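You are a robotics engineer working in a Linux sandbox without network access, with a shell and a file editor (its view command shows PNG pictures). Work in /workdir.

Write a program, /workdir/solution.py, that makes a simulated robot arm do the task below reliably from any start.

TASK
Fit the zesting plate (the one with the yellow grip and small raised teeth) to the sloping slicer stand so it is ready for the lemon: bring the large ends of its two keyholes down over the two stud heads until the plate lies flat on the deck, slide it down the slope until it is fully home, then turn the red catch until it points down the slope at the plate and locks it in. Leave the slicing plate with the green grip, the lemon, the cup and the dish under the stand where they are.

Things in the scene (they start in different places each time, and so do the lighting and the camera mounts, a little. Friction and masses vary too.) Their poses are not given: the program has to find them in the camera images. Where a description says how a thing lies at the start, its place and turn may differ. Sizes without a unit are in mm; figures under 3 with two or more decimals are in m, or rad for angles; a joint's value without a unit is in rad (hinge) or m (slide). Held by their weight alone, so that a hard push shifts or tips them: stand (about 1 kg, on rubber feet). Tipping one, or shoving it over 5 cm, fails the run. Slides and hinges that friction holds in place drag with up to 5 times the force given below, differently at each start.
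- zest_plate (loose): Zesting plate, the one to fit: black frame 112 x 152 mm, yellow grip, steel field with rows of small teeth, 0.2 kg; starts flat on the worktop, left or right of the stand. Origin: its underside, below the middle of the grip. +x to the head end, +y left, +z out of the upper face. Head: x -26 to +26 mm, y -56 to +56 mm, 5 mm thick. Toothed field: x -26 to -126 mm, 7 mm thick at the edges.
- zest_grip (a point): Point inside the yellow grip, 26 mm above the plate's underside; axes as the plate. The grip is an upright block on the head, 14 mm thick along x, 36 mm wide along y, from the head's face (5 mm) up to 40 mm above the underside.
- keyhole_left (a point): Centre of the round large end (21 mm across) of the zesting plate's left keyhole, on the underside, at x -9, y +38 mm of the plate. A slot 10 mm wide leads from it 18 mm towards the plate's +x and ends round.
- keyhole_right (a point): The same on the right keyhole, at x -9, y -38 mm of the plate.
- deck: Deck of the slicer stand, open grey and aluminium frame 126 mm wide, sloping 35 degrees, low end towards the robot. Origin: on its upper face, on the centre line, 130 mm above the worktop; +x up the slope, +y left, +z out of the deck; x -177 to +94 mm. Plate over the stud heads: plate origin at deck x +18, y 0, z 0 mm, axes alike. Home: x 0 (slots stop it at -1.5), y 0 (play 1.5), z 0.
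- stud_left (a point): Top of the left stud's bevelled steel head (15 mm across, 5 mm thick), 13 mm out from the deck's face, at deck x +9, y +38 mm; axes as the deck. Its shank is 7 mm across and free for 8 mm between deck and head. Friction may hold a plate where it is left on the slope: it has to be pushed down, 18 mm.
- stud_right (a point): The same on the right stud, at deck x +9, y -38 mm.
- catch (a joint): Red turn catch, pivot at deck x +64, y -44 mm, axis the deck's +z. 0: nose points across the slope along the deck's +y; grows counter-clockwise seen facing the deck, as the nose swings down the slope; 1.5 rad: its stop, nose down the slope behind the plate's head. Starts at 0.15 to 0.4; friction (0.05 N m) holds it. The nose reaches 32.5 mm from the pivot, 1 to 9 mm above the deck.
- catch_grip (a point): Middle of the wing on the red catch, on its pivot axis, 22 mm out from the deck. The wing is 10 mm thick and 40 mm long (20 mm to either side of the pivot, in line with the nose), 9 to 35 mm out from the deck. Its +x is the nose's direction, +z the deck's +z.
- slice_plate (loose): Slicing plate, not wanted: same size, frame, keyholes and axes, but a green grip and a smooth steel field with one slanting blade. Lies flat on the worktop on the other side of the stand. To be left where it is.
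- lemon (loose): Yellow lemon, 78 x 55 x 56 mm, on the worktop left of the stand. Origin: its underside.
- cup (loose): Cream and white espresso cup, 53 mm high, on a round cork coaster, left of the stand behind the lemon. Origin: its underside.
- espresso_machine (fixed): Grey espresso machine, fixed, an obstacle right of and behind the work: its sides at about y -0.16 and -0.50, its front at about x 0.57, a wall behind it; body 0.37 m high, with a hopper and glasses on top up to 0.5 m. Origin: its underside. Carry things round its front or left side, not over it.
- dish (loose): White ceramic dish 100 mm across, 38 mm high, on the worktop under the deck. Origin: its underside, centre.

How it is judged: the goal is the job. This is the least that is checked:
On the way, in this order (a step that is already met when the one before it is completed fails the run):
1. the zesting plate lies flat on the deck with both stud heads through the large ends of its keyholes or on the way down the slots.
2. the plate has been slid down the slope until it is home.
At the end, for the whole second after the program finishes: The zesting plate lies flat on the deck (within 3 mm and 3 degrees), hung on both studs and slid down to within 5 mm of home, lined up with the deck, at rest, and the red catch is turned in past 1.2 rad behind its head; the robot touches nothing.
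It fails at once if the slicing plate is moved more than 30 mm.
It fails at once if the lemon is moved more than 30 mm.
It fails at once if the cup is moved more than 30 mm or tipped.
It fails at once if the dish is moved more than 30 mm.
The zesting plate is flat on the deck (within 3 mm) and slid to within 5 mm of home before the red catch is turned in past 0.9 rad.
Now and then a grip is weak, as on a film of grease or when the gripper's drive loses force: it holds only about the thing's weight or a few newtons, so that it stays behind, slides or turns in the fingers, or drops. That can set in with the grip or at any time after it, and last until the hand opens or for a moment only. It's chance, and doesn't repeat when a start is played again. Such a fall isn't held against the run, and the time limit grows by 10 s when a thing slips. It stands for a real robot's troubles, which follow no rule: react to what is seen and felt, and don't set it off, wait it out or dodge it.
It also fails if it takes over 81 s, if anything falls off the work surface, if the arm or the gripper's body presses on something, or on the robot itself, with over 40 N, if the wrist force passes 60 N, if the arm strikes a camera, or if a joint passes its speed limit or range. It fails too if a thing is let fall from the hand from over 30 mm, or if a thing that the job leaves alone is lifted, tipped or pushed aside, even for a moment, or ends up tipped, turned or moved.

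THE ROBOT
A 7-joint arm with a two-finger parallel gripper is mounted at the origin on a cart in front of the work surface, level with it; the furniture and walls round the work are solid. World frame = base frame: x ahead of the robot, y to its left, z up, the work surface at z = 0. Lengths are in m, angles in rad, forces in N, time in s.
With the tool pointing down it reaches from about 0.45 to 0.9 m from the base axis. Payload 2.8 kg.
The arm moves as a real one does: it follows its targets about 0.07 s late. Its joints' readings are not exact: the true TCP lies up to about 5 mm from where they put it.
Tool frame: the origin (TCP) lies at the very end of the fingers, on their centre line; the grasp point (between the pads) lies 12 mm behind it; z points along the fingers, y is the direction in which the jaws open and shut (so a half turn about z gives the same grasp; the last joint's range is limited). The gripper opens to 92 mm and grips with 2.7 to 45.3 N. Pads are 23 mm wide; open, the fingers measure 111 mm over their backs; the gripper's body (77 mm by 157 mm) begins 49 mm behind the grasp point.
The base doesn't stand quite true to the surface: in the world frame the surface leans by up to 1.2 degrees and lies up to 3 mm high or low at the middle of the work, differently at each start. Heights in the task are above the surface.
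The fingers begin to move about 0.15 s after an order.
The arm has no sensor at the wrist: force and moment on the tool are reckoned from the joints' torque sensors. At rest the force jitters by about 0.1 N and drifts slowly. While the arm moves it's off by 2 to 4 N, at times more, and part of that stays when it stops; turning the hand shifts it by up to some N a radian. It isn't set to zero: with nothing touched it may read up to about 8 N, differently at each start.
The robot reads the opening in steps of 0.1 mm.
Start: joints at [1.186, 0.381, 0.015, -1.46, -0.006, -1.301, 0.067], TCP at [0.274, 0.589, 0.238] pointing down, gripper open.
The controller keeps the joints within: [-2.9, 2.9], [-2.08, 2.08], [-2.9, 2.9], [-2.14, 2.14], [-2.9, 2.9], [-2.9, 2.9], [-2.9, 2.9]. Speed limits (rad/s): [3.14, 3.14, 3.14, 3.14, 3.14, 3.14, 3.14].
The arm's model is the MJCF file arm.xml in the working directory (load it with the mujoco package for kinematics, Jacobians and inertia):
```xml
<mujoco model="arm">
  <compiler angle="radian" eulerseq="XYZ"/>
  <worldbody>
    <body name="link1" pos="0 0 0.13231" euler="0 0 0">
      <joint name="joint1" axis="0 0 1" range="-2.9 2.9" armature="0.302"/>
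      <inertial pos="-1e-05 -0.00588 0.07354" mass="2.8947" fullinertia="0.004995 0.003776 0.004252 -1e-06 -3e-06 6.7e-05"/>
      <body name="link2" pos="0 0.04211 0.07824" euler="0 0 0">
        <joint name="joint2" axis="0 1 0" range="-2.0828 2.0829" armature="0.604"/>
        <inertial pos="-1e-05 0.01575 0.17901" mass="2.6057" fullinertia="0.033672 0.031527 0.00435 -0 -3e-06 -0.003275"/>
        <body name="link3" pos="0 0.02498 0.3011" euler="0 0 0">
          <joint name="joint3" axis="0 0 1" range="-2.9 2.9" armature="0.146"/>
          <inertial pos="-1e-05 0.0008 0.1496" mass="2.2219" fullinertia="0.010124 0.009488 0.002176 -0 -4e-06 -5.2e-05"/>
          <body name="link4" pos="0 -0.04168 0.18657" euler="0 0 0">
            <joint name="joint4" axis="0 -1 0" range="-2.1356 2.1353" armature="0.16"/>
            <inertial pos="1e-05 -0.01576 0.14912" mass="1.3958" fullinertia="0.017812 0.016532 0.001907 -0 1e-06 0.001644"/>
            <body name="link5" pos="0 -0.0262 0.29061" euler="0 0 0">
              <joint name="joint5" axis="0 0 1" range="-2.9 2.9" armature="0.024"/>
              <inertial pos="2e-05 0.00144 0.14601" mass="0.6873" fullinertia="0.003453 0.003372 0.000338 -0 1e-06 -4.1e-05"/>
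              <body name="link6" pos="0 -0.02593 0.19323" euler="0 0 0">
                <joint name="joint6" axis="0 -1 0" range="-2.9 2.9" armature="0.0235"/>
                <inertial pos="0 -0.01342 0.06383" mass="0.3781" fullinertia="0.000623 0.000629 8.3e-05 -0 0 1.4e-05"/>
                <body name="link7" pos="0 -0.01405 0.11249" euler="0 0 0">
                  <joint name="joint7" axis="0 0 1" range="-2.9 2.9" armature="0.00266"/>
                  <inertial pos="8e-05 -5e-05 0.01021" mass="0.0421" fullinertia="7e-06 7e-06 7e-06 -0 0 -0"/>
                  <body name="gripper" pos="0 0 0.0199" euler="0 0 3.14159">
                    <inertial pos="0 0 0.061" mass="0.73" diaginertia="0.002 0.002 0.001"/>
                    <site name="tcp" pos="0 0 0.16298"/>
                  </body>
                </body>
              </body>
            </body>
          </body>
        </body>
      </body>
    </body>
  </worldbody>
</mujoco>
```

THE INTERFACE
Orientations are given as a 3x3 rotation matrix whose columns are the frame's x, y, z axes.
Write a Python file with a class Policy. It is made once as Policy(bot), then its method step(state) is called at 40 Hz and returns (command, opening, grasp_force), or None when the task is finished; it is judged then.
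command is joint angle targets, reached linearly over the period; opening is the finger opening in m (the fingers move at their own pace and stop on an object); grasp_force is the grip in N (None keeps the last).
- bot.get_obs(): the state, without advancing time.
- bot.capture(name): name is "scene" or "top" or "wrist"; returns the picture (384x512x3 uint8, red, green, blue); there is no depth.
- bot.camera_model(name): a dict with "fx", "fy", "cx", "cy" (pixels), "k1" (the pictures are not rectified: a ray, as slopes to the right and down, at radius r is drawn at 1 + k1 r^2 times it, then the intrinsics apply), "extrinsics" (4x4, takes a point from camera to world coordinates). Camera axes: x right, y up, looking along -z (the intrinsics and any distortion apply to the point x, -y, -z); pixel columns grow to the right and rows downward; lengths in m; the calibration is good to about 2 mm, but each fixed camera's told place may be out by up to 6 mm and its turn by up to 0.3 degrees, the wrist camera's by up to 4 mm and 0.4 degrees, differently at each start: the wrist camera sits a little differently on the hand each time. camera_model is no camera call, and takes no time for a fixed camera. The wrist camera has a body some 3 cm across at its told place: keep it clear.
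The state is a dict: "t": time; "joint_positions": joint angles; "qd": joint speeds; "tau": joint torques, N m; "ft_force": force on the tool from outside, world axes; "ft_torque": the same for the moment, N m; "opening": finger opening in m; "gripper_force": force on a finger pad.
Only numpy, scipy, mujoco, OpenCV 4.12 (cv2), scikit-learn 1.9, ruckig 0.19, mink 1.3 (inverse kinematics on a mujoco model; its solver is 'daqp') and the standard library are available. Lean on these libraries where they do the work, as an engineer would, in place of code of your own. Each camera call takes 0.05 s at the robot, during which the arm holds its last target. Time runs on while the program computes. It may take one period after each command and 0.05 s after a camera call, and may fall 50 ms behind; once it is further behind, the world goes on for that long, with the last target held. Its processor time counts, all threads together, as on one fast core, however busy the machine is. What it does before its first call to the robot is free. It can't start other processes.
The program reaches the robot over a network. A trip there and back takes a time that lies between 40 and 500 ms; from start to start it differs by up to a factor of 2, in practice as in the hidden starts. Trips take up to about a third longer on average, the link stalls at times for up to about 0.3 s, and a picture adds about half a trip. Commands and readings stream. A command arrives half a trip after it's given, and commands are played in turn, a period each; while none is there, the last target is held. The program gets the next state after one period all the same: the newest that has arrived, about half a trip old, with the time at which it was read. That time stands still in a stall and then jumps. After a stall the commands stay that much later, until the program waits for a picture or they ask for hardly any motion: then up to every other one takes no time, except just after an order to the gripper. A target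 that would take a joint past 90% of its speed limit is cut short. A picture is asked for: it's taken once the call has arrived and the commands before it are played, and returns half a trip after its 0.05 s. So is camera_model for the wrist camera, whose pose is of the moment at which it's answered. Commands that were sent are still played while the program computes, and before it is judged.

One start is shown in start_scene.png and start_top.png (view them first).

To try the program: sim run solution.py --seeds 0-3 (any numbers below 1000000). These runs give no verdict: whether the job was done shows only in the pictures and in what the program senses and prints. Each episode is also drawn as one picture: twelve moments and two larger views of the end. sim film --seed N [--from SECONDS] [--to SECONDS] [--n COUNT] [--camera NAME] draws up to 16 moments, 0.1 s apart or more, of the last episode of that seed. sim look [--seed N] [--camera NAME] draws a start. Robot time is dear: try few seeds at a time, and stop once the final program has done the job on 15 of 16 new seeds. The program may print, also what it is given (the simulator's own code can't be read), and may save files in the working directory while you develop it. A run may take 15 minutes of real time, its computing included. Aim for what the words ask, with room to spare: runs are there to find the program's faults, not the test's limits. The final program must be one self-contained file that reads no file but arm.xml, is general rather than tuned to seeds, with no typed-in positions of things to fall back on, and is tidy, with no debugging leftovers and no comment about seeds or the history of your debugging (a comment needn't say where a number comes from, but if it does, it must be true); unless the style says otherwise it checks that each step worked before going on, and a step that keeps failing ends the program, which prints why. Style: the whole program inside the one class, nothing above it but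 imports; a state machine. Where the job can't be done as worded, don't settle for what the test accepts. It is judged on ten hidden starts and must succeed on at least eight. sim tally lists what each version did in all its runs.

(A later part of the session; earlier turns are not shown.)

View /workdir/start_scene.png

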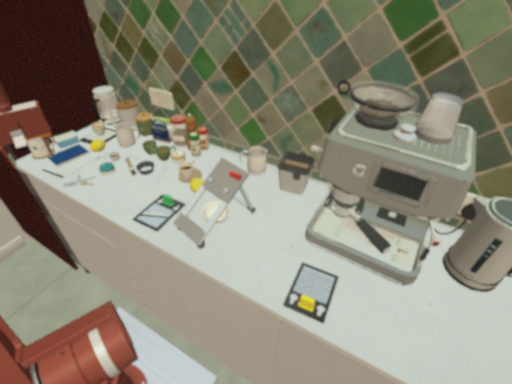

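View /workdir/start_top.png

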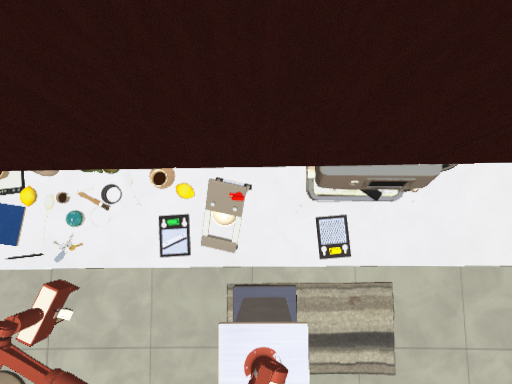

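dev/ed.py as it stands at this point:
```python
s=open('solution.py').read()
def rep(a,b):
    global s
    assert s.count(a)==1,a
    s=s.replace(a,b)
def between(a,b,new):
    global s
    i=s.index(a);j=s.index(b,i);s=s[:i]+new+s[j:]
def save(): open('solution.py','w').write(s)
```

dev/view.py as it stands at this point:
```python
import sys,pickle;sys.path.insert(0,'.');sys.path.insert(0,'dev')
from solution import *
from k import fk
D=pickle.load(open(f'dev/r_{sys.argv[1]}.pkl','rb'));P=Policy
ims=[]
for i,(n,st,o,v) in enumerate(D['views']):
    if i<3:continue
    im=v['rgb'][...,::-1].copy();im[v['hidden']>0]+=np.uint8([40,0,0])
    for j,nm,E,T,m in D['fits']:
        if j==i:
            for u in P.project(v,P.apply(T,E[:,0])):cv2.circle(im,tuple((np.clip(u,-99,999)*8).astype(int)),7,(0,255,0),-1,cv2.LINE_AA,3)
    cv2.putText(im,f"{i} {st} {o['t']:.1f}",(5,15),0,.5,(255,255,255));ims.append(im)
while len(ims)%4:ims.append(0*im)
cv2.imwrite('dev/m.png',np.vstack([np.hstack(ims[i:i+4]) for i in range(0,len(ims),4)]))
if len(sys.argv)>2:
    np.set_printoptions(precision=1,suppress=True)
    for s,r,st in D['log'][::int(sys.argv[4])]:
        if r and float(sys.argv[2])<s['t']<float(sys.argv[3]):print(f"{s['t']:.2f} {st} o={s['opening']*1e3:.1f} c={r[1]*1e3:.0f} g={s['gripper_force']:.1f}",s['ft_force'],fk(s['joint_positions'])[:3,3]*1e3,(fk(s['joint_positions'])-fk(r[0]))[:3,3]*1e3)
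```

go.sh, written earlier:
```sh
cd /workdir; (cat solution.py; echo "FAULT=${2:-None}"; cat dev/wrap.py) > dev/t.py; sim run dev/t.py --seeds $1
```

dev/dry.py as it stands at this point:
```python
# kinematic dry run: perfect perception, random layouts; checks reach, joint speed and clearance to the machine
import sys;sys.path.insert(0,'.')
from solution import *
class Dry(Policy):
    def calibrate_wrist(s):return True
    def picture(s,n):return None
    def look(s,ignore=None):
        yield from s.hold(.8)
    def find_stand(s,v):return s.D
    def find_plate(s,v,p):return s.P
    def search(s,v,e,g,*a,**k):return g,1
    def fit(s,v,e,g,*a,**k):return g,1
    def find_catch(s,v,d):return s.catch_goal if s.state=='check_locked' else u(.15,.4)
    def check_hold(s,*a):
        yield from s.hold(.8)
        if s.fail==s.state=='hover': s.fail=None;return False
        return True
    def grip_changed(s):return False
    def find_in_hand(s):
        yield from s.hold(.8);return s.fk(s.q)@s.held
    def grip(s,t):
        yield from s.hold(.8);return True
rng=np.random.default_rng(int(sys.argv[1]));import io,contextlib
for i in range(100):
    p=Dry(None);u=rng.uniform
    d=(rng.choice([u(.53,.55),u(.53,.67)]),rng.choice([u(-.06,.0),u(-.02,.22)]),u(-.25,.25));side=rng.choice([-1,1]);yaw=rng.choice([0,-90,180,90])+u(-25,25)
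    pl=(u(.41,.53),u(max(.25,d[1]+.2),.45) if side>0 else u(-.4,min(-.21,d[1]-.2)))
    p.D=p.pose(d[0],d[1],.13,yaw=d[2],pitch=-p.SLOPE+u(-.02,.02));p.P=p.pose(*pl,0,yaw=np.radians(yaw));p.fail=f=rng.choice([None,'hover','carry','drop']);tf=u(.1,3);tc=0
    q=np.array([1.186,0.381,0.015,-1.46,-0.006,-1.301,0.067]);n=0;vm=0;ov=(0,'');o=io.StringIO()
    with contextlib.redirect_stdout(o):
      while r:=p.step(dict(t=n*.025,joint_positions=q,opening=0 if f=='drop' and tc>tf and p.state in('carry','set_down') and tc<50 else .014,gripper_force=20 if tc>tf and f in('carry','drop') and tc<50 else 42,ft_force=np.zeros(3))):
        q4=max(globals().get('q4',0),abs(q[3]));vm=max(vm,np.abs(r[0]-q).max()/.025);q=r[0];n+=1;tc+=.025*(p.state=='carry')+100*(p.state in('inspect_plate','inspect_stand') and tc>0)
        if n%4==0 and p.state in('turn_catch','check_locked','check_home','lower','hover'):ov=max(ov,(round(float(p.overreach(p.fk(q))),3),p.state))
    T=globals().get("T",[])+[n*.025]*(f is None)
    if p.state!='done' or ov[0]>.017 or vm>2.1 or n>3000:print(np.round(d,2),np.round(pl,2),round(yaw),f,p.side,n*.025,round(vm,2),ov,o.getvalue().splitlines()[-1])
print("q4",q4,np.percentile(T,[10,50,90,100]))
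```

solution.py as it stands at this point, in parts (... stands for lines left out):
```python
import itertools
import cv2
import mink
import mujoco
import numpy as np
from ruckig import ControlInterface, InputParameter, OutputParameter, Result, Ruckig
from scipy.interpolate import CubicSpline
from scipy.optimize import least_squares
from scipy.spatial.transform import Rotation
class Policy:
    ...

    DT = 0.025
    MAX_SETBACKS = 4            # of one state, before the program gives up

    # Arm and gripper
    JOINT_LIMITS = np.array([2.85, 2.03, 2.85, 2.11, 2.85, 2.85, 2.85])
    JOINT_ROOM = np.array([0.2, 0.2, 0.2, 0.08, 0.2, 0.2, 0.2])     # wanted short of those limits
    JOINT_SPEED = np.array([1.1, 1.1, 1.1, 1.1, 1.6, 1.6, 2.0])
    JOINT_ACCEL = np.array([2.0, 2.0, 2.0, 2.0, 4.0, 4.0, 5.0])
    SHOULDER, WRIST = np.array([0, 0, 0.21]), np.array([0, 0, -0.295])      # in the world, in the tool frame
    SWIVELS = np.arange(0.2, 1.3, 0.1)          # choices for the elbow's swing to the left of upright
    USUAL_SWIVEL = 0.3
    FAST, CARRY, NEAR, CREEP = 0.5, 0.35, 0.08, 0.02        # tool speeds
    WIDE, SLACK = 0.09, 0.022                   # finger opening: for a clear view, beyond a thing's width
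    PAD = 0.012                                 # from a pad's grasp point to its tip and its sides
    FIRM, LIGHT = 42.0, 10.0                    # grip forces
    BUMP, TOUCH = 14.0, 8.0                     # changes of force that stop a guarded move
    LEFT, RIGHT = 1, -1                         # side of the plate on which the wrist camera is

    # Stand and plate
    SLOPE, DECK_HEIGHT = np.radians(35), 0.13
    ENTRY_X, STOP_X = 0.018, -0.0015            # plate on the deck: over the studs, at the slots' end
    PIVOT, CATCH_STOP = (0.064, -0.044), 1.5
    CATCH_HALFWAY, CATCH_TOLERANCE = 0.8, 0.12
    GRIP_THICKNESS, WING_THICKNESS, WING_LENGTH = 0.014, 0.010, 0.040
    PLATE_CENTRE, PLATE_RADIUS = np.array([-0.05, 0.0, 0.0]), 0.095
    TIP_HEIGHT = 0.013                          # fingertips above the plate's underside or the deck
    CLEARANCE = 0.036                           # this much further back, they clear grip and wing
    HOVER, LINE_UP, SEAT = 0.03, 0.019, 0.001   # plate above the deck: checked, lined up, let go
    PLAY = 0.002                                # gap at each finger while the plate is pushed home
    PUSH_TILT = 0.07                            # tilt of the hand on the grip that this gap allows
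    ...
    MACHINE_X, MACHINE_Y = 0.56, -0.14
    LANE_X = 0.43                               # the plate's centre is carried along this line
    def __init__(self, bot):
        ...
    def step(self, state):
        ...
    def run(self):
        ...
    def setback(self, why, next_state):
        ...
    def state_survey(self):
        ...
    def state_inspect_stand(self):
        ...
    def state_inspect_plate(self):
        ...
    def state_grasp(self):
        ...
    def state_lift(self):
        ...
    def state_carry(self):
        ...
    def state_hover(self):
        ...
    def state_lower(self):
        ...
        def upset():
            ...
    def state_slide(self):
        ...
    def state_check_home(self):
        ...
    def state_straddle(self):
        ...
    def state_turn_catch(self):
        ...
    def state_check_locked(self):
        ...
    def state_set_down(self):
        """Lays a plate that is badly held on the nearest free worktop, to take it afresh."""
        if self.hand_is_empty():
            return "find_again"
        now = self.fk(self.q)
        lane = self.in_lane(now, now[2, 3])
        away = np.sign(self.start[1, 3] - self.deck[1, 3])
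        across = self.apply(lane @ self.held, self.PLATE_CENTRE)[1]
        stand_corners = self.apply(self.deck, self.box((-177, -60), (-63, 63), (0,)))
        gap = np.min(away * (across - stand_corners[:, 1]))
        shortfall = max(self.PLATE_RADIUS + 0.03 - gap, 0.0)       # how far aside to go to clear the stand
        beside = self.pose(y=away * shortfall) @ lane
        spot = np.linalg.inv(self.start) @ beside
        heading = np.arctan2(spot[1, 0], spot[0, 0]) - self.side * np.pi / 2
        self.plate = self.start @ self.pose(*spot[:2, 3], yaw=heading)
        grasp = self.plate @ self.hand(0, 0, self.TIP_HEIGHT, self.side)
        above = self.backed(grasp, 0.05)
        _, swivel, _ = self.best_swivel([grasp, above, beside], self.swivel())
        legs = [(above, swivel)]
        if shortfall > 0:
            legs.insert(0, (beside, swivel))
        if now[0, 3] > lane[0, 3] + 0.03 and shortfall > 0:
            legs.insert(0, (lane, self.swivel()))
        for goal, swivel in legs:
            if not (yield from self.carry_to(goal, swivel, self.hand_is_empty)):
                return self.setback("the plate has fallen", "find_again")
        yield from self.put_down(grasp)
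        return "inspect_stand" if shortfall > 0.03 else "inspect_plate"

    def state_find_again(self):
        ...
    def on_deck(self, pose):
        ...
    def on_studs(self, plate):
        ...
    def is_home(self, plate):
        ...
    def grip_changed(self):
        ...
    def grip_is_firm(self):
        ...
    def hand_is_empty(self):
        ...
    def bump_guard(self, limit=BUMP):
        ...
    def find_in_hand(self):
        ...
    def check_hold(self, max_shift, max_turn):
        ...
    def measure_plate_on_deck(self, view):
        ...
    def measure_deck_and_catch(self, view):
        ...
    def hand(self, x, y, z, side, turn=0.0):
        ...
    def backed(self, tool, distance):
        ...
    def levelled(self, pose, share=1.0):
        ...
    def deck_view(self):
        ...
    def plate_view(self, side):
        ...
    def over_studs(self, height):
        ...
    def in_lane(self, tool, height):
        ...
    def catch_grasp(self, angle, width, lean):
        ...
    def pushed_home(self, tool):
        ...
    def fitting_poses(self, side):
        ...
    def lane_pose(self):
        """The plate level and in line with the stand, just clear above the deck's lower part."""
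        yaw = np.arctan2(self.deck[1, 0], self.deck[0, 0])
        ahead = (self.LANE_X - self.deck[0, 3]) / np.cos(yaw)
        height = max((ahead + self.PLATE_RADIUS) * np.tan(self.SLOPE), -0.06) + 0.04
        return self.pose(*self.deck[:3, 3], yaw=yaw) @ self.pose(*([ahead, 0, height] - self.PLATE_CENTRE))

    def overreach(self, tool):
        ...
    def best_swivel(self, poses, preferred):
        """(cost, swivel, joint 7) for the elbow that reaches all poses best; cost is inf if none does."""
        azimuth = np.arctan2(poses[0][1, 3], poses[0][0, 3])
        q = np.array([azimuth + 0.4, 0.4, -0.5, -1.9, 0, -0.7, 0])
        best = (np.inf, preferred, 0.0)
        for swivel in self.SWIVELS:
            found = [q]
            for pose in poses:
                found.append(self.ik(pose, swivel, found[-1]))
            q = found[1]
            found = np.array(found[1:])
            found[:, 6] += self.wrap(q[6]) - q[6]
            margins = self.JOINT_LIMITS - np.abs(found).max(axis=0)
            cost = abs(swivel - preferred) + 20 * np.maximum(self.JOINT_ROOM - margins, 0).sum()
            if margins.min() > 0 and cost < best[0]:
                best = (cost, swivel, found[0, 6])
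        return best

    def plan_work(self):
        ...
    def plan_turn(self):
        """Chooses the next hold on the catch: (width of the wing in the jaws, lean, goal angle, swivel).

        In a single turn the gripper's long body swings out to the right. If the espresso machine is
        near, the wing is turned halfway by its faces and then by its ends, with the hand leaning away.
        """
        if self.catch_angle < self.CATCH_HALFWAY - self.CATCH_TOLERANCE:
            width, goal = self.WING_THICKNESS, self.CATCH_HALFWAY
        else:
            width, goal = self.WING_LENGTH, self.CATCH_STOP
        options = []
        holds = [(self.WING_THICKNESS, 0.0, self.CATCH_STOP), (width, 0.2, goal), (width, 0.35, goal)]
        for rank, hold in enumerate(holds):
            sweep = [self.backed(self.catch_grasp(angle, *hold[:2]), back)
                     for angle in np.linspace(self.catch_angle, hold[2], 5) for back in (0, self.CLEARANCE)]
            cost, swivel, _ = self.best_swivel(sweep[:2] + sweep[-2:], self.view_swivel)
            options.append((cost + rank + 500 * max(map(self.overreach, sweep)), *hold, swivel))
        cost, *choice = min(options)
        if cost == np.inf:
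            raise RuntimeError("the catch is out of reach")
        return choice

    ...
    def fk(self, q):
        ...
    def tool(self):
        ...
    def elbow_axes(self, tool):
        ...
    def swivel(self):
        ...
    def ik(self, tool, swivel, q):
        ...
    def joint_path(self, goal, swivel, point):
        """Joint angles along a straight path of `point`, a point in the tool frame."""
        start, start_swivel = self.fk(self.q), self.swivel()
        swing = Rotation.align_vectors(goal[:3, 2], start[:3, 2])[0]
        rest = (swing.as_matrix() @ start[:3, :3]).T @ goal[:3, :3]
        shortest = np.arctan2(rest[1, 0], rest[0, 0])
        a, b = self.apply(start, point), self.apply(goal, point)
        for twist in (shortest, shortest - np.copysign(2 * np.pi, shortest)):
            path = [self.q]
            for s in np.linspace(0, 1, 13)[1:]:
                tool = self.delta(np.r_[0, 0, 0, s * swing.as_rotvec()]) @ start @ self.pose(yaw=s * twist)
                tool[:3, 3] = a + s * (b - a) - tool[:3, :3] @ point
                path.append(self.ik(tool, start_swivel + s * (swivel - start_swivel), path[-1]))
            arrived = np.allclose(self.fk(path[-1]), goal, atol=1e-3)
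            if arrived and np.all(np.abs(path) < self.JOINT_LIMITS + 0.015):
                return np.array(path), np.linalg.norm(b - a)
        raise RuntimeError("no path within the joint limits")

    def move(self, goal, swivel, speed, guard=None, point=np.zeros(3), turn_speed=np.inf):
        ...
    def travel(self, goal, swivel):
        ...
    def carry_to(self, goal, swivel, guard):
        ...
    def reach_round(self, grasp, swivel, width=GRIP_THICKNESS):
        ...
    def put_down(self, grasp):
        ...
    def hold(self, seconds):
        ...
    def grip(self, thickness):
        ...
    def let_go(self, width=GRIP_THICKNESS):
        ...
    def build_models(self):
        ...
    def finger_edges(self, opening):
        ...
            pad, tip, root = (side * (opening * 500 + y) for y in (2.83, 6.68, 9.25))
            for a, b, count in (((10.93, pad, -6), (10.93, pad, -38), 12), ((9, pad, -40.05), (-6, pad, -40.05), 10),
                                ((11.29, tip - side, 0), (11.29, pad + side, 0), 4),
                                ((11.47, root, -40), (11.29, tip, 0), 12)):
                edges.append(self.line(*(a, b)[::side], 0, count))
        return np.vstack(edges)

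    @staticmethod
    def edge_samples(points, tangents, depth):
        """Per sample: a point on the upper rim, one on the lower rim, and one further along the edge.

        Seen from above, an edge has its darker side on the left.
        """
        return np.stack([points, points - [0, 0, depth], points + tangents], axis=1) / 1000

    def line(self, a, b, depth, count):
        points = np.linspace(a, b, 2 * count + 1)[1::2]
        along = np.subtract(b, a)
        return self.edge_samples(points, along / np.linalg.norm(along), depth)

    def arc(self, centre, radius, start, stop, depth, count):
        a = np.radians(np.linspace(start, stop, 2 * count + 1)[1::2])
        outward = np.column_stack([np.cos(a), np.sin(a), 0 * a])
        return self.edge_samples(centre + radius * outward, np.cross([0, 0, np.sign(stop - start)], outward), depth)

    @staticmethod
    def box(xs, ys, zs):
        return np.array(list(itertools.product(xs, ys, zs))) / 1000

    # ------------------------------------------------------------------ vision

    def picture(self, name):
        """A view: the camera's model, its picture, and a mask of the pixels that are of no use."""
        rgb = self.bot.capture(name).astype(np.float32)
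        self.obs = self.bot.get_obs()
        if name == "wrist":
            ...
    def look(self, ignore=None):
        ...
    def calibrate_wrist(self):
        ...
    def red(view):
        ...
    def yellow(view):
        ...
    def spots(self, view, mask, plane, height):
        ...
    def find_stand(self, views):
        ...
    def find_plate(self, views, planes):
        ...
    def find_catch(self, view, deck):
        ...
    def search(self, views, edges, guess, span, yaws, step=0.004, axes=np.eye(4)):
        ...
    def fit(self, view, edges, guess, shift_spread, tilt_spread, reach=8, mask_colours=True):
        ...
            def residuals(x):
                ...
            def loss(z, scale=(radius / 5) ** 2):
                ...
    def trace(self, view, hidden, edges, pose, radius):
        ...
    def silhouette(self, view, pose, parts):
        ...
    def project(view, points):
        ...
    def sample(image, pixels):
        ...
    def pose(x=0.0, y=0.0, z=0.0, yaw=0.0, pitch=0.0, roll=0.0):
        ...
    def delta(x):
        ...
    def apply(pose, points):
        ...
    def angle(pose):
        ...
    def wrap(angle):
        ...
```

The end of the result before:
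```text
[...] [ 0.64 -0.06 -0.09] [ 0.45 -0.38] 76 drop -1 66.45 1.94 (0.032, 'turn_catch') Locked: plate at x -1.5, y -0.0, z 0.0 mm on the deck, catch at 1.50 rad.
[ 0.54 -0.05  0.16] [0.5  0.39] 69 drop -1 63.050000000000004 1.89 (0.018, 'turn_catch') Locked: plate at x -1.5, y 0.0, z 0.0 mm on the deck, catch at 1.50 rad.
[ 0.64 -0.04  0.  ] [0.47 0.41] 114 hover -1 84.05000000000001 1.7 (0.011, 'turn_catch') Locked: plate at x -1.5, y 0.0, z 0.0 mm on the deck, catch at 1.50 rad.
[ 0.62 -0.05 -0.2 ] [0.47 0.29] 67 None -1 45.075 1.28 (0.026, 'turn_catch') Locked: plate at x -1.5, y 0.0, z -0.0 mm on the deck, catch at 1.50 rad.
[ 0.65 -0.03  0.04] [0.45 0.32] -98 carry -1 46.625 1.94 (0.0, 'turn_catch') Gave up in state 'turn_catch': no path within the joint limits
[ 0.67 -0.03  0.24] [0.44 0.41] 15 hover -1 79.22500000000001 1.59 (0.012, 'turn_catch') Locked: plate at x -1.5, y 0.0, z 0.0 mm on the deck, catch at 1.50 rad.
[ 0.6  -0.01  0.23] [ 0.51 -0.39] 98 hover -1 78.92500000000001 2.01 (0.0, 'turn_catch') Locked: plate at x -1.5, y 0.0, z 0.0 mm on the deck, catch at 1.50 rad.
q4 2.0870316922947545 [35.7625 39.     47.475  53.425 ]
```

```bash
cd /workdir; python - <<'E'
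import sys;sys.path.insert(0,'dev')
from ed import *
between("        swing = Rotation.align_vectors(goal","        a, b = self.apply(start",'''        turn = Rotation.from_matrix(start[:3, :3].T @ goal[:3, :3]).as_rotvec()
''')
rep("for twist in (shortest, shortest - np.copysign(2 * np.pi, shortest)):","for twist in (0.0, -np.copysign(2 * np.pi, turn[2])):       # the short way round, or the long way")
rep("self.delta(np.r_[0, 0, 0, s * swing.as_rotvec()]) @ start @","start @ self.delta(np.r_[0, 0, 0, s * turn]) @")
rep('''            cost = abs(swivel - preferred) + 20 * np.maximum(self.JOINT_ROOM - margins, 0).sum()
''','''            margins[5] = np.min(-found[:, 5]) - self.WRIST_BEND
            cost = abs(swivel - preferred) + 20 * np.maximum(self.JOINT_ROOM - margins, 0).sum()
''')
rep("    JOINT_SPEED =","    WRIST_BEND = 0.12                           # joint 6 stays this far from straight, its singularity\n    JOINT_SPEED =")
rep("self.best_swivel(sweep[:2] + sweep[-2:], self.view_swivel)","self.best_swivel(sweep, self.view_swivel)")
rep("self.catch_angle, hold[2], 5)","self.catch_angle, hold[2], 4)")
save()
E
cat > dev/dry2.py <<'E'
import sys;sys.path.insert(0,'.')
from solution import *
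import itertools,time
p=Policy(None)
for x,y,yaw in itertools.product((.54,.6,.66),(-.05,-.02,.02),(-.22,0,.22)):
    p.deck=p.pose(x,y,.13,yaw=yaw,pitch=-p.SLOPE);p.plate=p.pose(.45,.35);p.plan_work();p.catch_angle=.3
    p.q=p.ik(p.deck_view(),p.view_swivel,np.array([.4,.4,-.5,-1.9,0,-.7,1]));p.q[6]=p.wrap(p.q[6]);o=f'{x} {y} {yaw} v={p.view_swivel:.1f} '
    while p.catch_angle<1.4:
        t=time.time();w,l,g,sw=p.plan_turn();t=time.time()-t;a,b=(p.catch_grasp(k,w,l) for k in(p.catch_angle,g));n=0;ov=0;m6=9
        try:
          for T,s in((p.backed(a,.036),sw),(a,sw),(b,sw),(p.backed(b,.036),sw),(p.deck_view(),p.view_swivel)):
            for _ in p.move(T,s,.35):n+=1;ov=max(ov,p.overreach(p.fk(p.q)));m6=min(m6,abs(p.q[5]))
        except RuntimeError:o+='FAIL';break
        p.catch_angle=g;o+=f'| w{w} lean{l} sw{sw:.1f} t{n*.025:.1f} ov{ov*1e3:.0f} q6 {m6:.2f} cpu{t:.2f} '
    print(o)
E
OMP_NUM_THREADS=1 python dev/dry2.py
```

```text
0.54 -0.05 -0.22 v=0.7 | w0.01 lean0.0 sw0.7 t5.3 ov0 q6 0.63 cpu0.10 
0.54 -0.05 0 v=0.6 | w0.01 lean0.2 sw0.6 t5.0 ov0 q6 0.42 cpu0.10 | w0.01 lean0.0 sw0.6 t5.4 ov17 q6 0.69 cpu0.08 
0.54 -0.05 0.22 v=0.5 | w0.01 lean0.2 sw0.5 t5.1 ov0 q6 0.49 cpu0.09 | w0.04 lean0.35 sw0.5 t6.0 ov13 q6 0.35 cpu0.08 
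0.54 -0.02 -0.22 v=0.8 | w0.01 lean0.0 sw0.8 t5.2 ov0 q6 0.67 cpu0.10 
0.54 -0.02 0 v=0.6 | w0.01 lean0.2 sw0.6 t5.1 ov0 q6 0.38 cpu0.11 | w0.04 lean0.2 sw0.6 t5.2 ov0 q6 0.46 cpu0.08 
0.54 -0.02 0.22 v=0.5 | w0.01 lean0.2 sw0.5 t5.1 ov0 q6 0.45 cpu0.10 | w0.04 lean0.2 sw0.5 t5.2 ov0 q6 0.49 cpu0.08 
0.54 0.02 -0.22 v=0.8 | w0.01 lean0.0 sw0.8 t5.2 ov0 q6 0.64 cpu0.09 
0.54 0.02 0 v=0.6 | w0.01 lean0.0 sw0.6 t5.4 ov0 q6 0.60 cpu0.10 
0.54 0.02 0.22 v=0.5 | w0.01 lean0.0 sw0.5 t5.5 ov0 q6 0.68 cpu0.11 
0.6 -0.05 -0.22 v=0.4 | w0.01 lean0.35 sw0.9 t6.2 ov0 q6 0.31 cpu0.09 | w0.04 lean0.35 sw0.4 t6.1 ov29 q6 0.42 cpu0.08 
0.6 -0.05 0 v=0.3 | w0.01 lean0.35 sw0.8 t5.9 ov8 q6 0.36 cpu0.10 | w0.04 lean0.35 sw0.3 t6.5 ov23 q6 0.40 cpu0.08 
0.6 -0.05 0.22 v=0.3 | w0.01 lean0.35 sw0.6 t6.0 ov29 q6 0.35 cpu0.09 | w0.04 lean0.35 sw0.4 t6.2 ov13 q6 0.32 cpu0.08 
0.6 -0.02 -0.22 v=0.4 | w0.01 lean0.2 sw0.7 t5.8 ov0 q6 0.33 cpu0.09 | w0.04 lean0.35 sw0.5 t5.7 ov0 q6 0.42 cpu0.08 
0.6 -0.02 0 v=0.3 | w0.01 lean0.2 sw0.6 t5.8 ov1 q6 0.37 cpu0.10 | w0.04 lean0.2 sw0.3 t6.4 ov0 q6 0.37 cpu0.08 
0.6 -0.02 0.22 v=0.3 | w0.01 lean0.35 sw0.6 t6.0 ov0 q6 0.31 cpu0.09 | w0.04 lean0.2 sw0.3 t6.9 ov0 q6 0.38 cpu0.08 
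0.6 0.02 -0.22 v=0.4 | w0.01 lean0.0 sw0.4 t6.3 ov0 q6 0.39 cpu0.09 
0.6 0.02 0 v=0.3 | w0.01 lean0.0 sw0.3 t7.5 ov0 q6 0.41 cpu0.10 
0.6 0.02 0.22 v=0.3 | w0.01 lean0.0 sw0.3 t7.6 ov0 q6 0.52 cpu0.10 
0.66 -0.05 -0.22 v=0.3 | w0.01 lean0.35 sw1.0 t6.8 ov15 q6 0.37 cpu0.08 | w0.04 lean0.35 sw0.5 t5.5 ov29 q6 0.41 cpu0.09 
0.66 -0.05 0 v=0.3 | w0.01 lean0.35 sw0.8 t6.4 ov24 q6 0.36 cpu0.09 | w0.04 lean0.35 sw0.3 t6.0 ov23 q6 0.42 cpu0.08 
0.66 -0.05 0.22 v=0.3 | w0.01 lean0.35 sw0.6 t6.2 ov29 q6 0.34 cpu0.08 | w0.04 lean0.35 sw0.3 t6.1 ov13 q6 0.34 cpu0.08 
0.66 -0.02 -0.22 v=0.3 | w0.01 lean0.2 sw0.7 t6.3 ov0 q6 0.33 cpu0.08 | w0.04 lean0.35 sw0.5 t5.3 ov0 q6 0.41 cpu0.08 
0.66 -0.02 0 v=0.3 | w0.01 lean0.2 sw0.6 t6.1 ov1 q6 0.38 cpu0.09 | w0.04 lean0.2 sw0.3 t6.1 ov0 q6 0.40 cpu0.08 
0.66 -0.02 0.22 v=0.3 | w0.01 lean0.35 sw0.6 t6.4 ov0 q6 0.30 cpu0.09 | w0.04 lean0.2 sw0.3 t6.6 ov0 q6 0.40 cpu0.08 
0.66 0.02 -0.22 v=0.3 | w0.01 lean0.0 sw0.3 t6.7 ov0 q6 0.40 cpu0.08 
0.66 0.02 0 v=0.3 | w0.01 lean0.0 sw0.3 t7.2 ov0 q6 0.43 cpu0.09 
0.66 0.02 0.22 v=0.3 | w0.01 lean0.0 sw0.3 t7.3 ov0 q6 0.52 cpu0.09
```

```bash
cd /workdir; python - <<'E'
import sys;sys.path.insert(0,'dev')
from ed import *
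rep("    CATCH_HALFWAY, CATCH_TOLERANCE = 0.8, 0.12\n","")
rep("PIVOT, CATCH_STOP = (0.064, -0.044), 1.5","PIVOT, CATCH_STOP, CATCH_TOLERANCE = (0.064, -0.044), 1.5, 0.12")
rep('''        if self.catch_angle < self.CATCH_HALFWAY - self.CATCH_TOLERANCE:
            width, goal = self.WING_THICKNESS, self.CATCH_HALFWAY''','''        halfway = np.pi / 4 - self.heading(self.deck)
        if self.catch_angle < halfway - self.CATCH_TOLERANCE:
            width, goal = self.WING_THICKNESS, halfway''')
rep("(width, 0.2, goal), (width, 0.35, goal)]","*((width, lean, goal) for lean in (0.2, 0.35, 0.5))]")
rep("yaw = np.arctan2(self.deck[1, 0], self.deck[0, 0])","yaw = self.heading(self.deck)")
rep('''        heading = np.arctan2(spot[1, 0], spot[0, 0]) - self.side * np.pi / 2
''','')
rep("yaw=heading)","yaw=self.heading(spot) - self.side * np.pi / 2)")
rep('''    @staticmethod
    def wrap(''','''    @staticmethod
    def heading(pose):
        return np.arctan2(pose[1, 0], pose[0, 0])

    @staticmethod
    def wrap(''')
save()
E
OMP_NUM_THREADS=1 python dev/dry2.py | grep -e '-0.05'; sed -i "s/u(-.06,.0)/u(-.052,.0)/; s/n>3000/n>3200/; s/ov\[0\]>.017/ov[0]>.02/; s/if n%4==0 and p.state in('turn_catch','check_locked','check_home','lower','hover'):ov=/if n%4==0 and p.state not in('grasp','lift','inspect_plate') and (pl[0]<.48 or pl[1]>0):ov=/" dev/dry.py; for i in 1 2 3 4; do OMP_NUM_THREADS=1 python dev/dry.py $i > dev/dry$i.txt 2>&1 & done; wait; cat dev/dry?.txt | cut -c1-170
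```

```text
0.54 -0.05 -0.22 v=0.7 | w0.01 lean0.0 sw0.7 t5.3 ov0 q6 0.63 cpu0.15 
0.54 -0.05 0 v=0.6 | w0.01 lean0.2 sw0.6 t5.0 ov0 q6 0.42 cpu0.14 | w0.01 lean0.0 sw0.6 t5.4 ov17 q6 0.69 cpu0.11 
0.54 -0.05 0.22 v=0.5 | w0.01 lean0.2 sw0.5 t4.8 ov0 q6 0.49 cpu0.17 | w0.04 lean0.5 sw0.7 t6.3 ov18 q6 0.33 cpu0.11 
0.6 -0.05 -0.22 v=0.4 | w0.01 lean0.5 sw1.2 t6.5 ov0 q6 0.35 cpu0.14 | w0.04 lean0.5 sw0.5 t6.1 ov14 q6 0.42 cpu0.11 
0.6 -0.05 0 v=0.3 | w0.01 lean0.5 sw1.0 t6.4 ov0 q6 0.33 cpu0.14 | w0.04 lean0.5 sw0.3 t6.9 ov17 q6 0.39 cpu0.11 
0.6 -0.05 0.22 v=0.3 | w0.01 lean0.35 sw0.6 t5.7 ov19 q6 0.35 cpu0.14 | w0.04 lean0.5 sw0.3 t7.2 ov18 q6 0.34 cpu0.11 
0.66 -0.05 -0.22 v=0.3 | w0.01 lean0.5 sw1.2 t7.6 ov18 q6 0.31 cpu0.13 | w0.04 lean0.5 sw0.5 t5.5 ov14 q6 0.41 cpu0.12 
0.66 -0.05 0 v=0.3 | w0.01 lean0.5 sw1.0 t7.1 ov17 q6 0.32 cpu0.14 | w0.04 lean0.5 sw0.3 t6.4 ov17 q6 0.41 cpu0.11 
0.66 -0.05 0.22 v=0.3 | w0.01 lean0.5 sw0.9 t6.6 ov14 q6 0.39 cpu0.13 | w0.04 lean0.5 sw0.3 t6.7 ov18 q6 0.37 cpu0.12 
[ 0.54 -0.05  0.09] [0.49 0.35] 199 drop -1 65.175 1.95 (0.022, 'turn_catch') Locked: plate at x -1.5, y 0.0, z -0.0 mm on the deck, catch at 1.50 rad.
q4 2.093275526495682 [36.485 37.325 49.115 50.975]
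q4 2.0982985581757725 [37.35  38.95  48.225 49.275]
[ 0.53 -0.05  0.14] [0.51 0.41] -105 drop -1 65.625 1.98 (0.023, 'turn_catch') Locked: plate at x -1.5, y 0.0, z 0.0 mm on the deck, catch at 1.50 rad.
q4 2.091816275576123 [36.51  38.7   46.12  48.425]
q4 2.0876961704463994 [36.19   41.0125 49.65   52.15  ]
```

```bash
cd /workdir; sh dev/go.sh 220,224,236; grep -h -e 'deck m' -e catch -e bare dev/r_*.txt | cut -c1-150; python dev/view.py $(grep -l ' -4[0-9]\.[0-9]* *12' dev/r_*.txt | head -1 | tr -dc 0-9)
```

View /workdir/dev/m.png

```text
seed 220: stopped at 50.30 s: the program stopped with an error, or used up its computing time (50.3 s, 0.85 s of it while the program computed)
  peaks (forces smoothed over 0.04 s; joint_speed as a share of its limit): {'wrist_N': 12.9, 'joint_speed': 0.56}
  printed:
    Traceback (most recent call last):
      File "/workdir/dev/t.py", line 973, in step
        print(f,'side',s.side,np.array([s.pick_swivel,s.deck_swivel,s.catch_swivel])); print(*[l for l in s.out if 'rel' in l][-3:],sep='\n')
                                                                    ^^^^^^^^^^^^^^
    AttributeError: 'Policy' object has no attribute 'catch_swivel'. Did you mean: 'deck_swivel'?
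    Locked: plate at x -1.5, y -0.1, z -1.0 mm on the deck, catch at 1.48 rad.
seed 224: stopped at 57.69 s: the program stopped with an error, or used up its computing time (57.69 s, 0.96 s of it while the program computed)
  peaks (forces smoothed over 0.04 s; joint_speed as a share of its limit): {'wrist_N': 9.55, 'joint_speed': 0.48}
  printed:
    Traceback (most recent call last):
      File "/workdir/dev/t.py", line 973, in step
        print(f,'side',s.side,np.array([s.pick_swivel,s.deck_swivel,s.catch_swivel])); print(*[l for l in s.out if 'rel' in l][-3:],sep='\n')
                                                                    ^^^^^^^^^^^^^^
    AttributeError: 'Policy' object has no attribute 'catch_swivel'. Did you mean: 'deck_swivel'?
    19.4 s, lift: the plate didn't come up firmly held; next: inspect_plate
    Locked: plate at x -1.3, y -0.3, z -0.7 mm on the deck, catch at 1.49 rad.
seed 236: stopped at 3.25 s: the program stopped with an error, or used up its computing time (3.25 s, 0.27 s of it while the program computed)
  peaks (forces smoothed over 0.04 s; joint_speed as a share of its limit): {'wrist_N': 0.31, 'joint_speed': 0.01}
  printed:
    Traceback (most recent call last):
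      File "/workdir/dev/t.py", line 973, in step
        print(f,'side',s.side,np.array([s.pick_swivel,s.deck_swivel,s.catch_swivel])); print(*[l for l in s.out if 'rel' in l][-3:],sep='\n')
                                                                    ^^^^^^^^^^^^^^
    AttributeError: 'Policy' object has no attribute 'catch_swivel'. Did you mean: 'deck_swivel'?
    0.8 s, survey: the stand or the zesting plate isn't seen; next: survey
    1.6 s, survey: the stand or the zesting plate isn't seen; next: survey
    2.4 s, survey: the stand or the zesting plate isn't seen; next: survey
    Gave up in state 'survey': the stand or the zesting plate isn't seen
seed 220 drawn, picture: /workdir/pics/film_42_220.png
seed 224 drawn, picture: /workdir/pics/film_42_224.png
seed 236 drawn, picture: /workdir/pics/film_42_236.png
3 run
   deck m=0.80 d [-2.17 -0.16 -2.17] [-0.26 -1.12  0.94] abs [647.27 -46.16 126.98] [ 11.67 -36.12   1.13]
   deck m=0.75 d [ 0.06 -1.27  0.96] [-0.1 -0.  -0. ] abs [647.04 -47.53 127.77] [ 11.54 -36.12   1.2 ]
   bare m=0.64 d [ 0.15 -0.03  0.09] [ 0.07 -0.   -0.  ]
   catch 0.38000000000000006
32.0 turn_catch
   bare m=0.65 d [ 1.1   0.34 -0.6 ] [ 0.3 -0.   0. ]
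   catch 0.6
40.4 turn_catch
   bare m=0.66 d [ 1.07 -0.81 -0.79] [ 0.11 -0.    0.  ]
   catch 1.4799999999999998
   deck m=0.84 d [1.07 1.65 0.03] [0.96 0.7  0.85] abs [578.41 -35.08 130.64] [-10.83 -34.29   0.18]
   deck m=0.80 d [-0.24 -1.18  0.47] [-0.14 -0.    0.  ] abs [577.74 -36.15 130.89] [-11.01 -34.29   0.28]
   bare m=0.72 d [0.07 0.01 0.09] [0.09 0.   0.  ]
   catch 0.26
39.8 turn_catch
   bare m=0.75 d [ 0.87  0.32 -0.5 ] [0.22 0.   0.  ]
   catch 0.98
48.9 turn_catch
   bare m=0.72 d [ 0.17 -0.16 -0.04] [0.07 0.   0.  ]
   catch 1.4899999999999998
```

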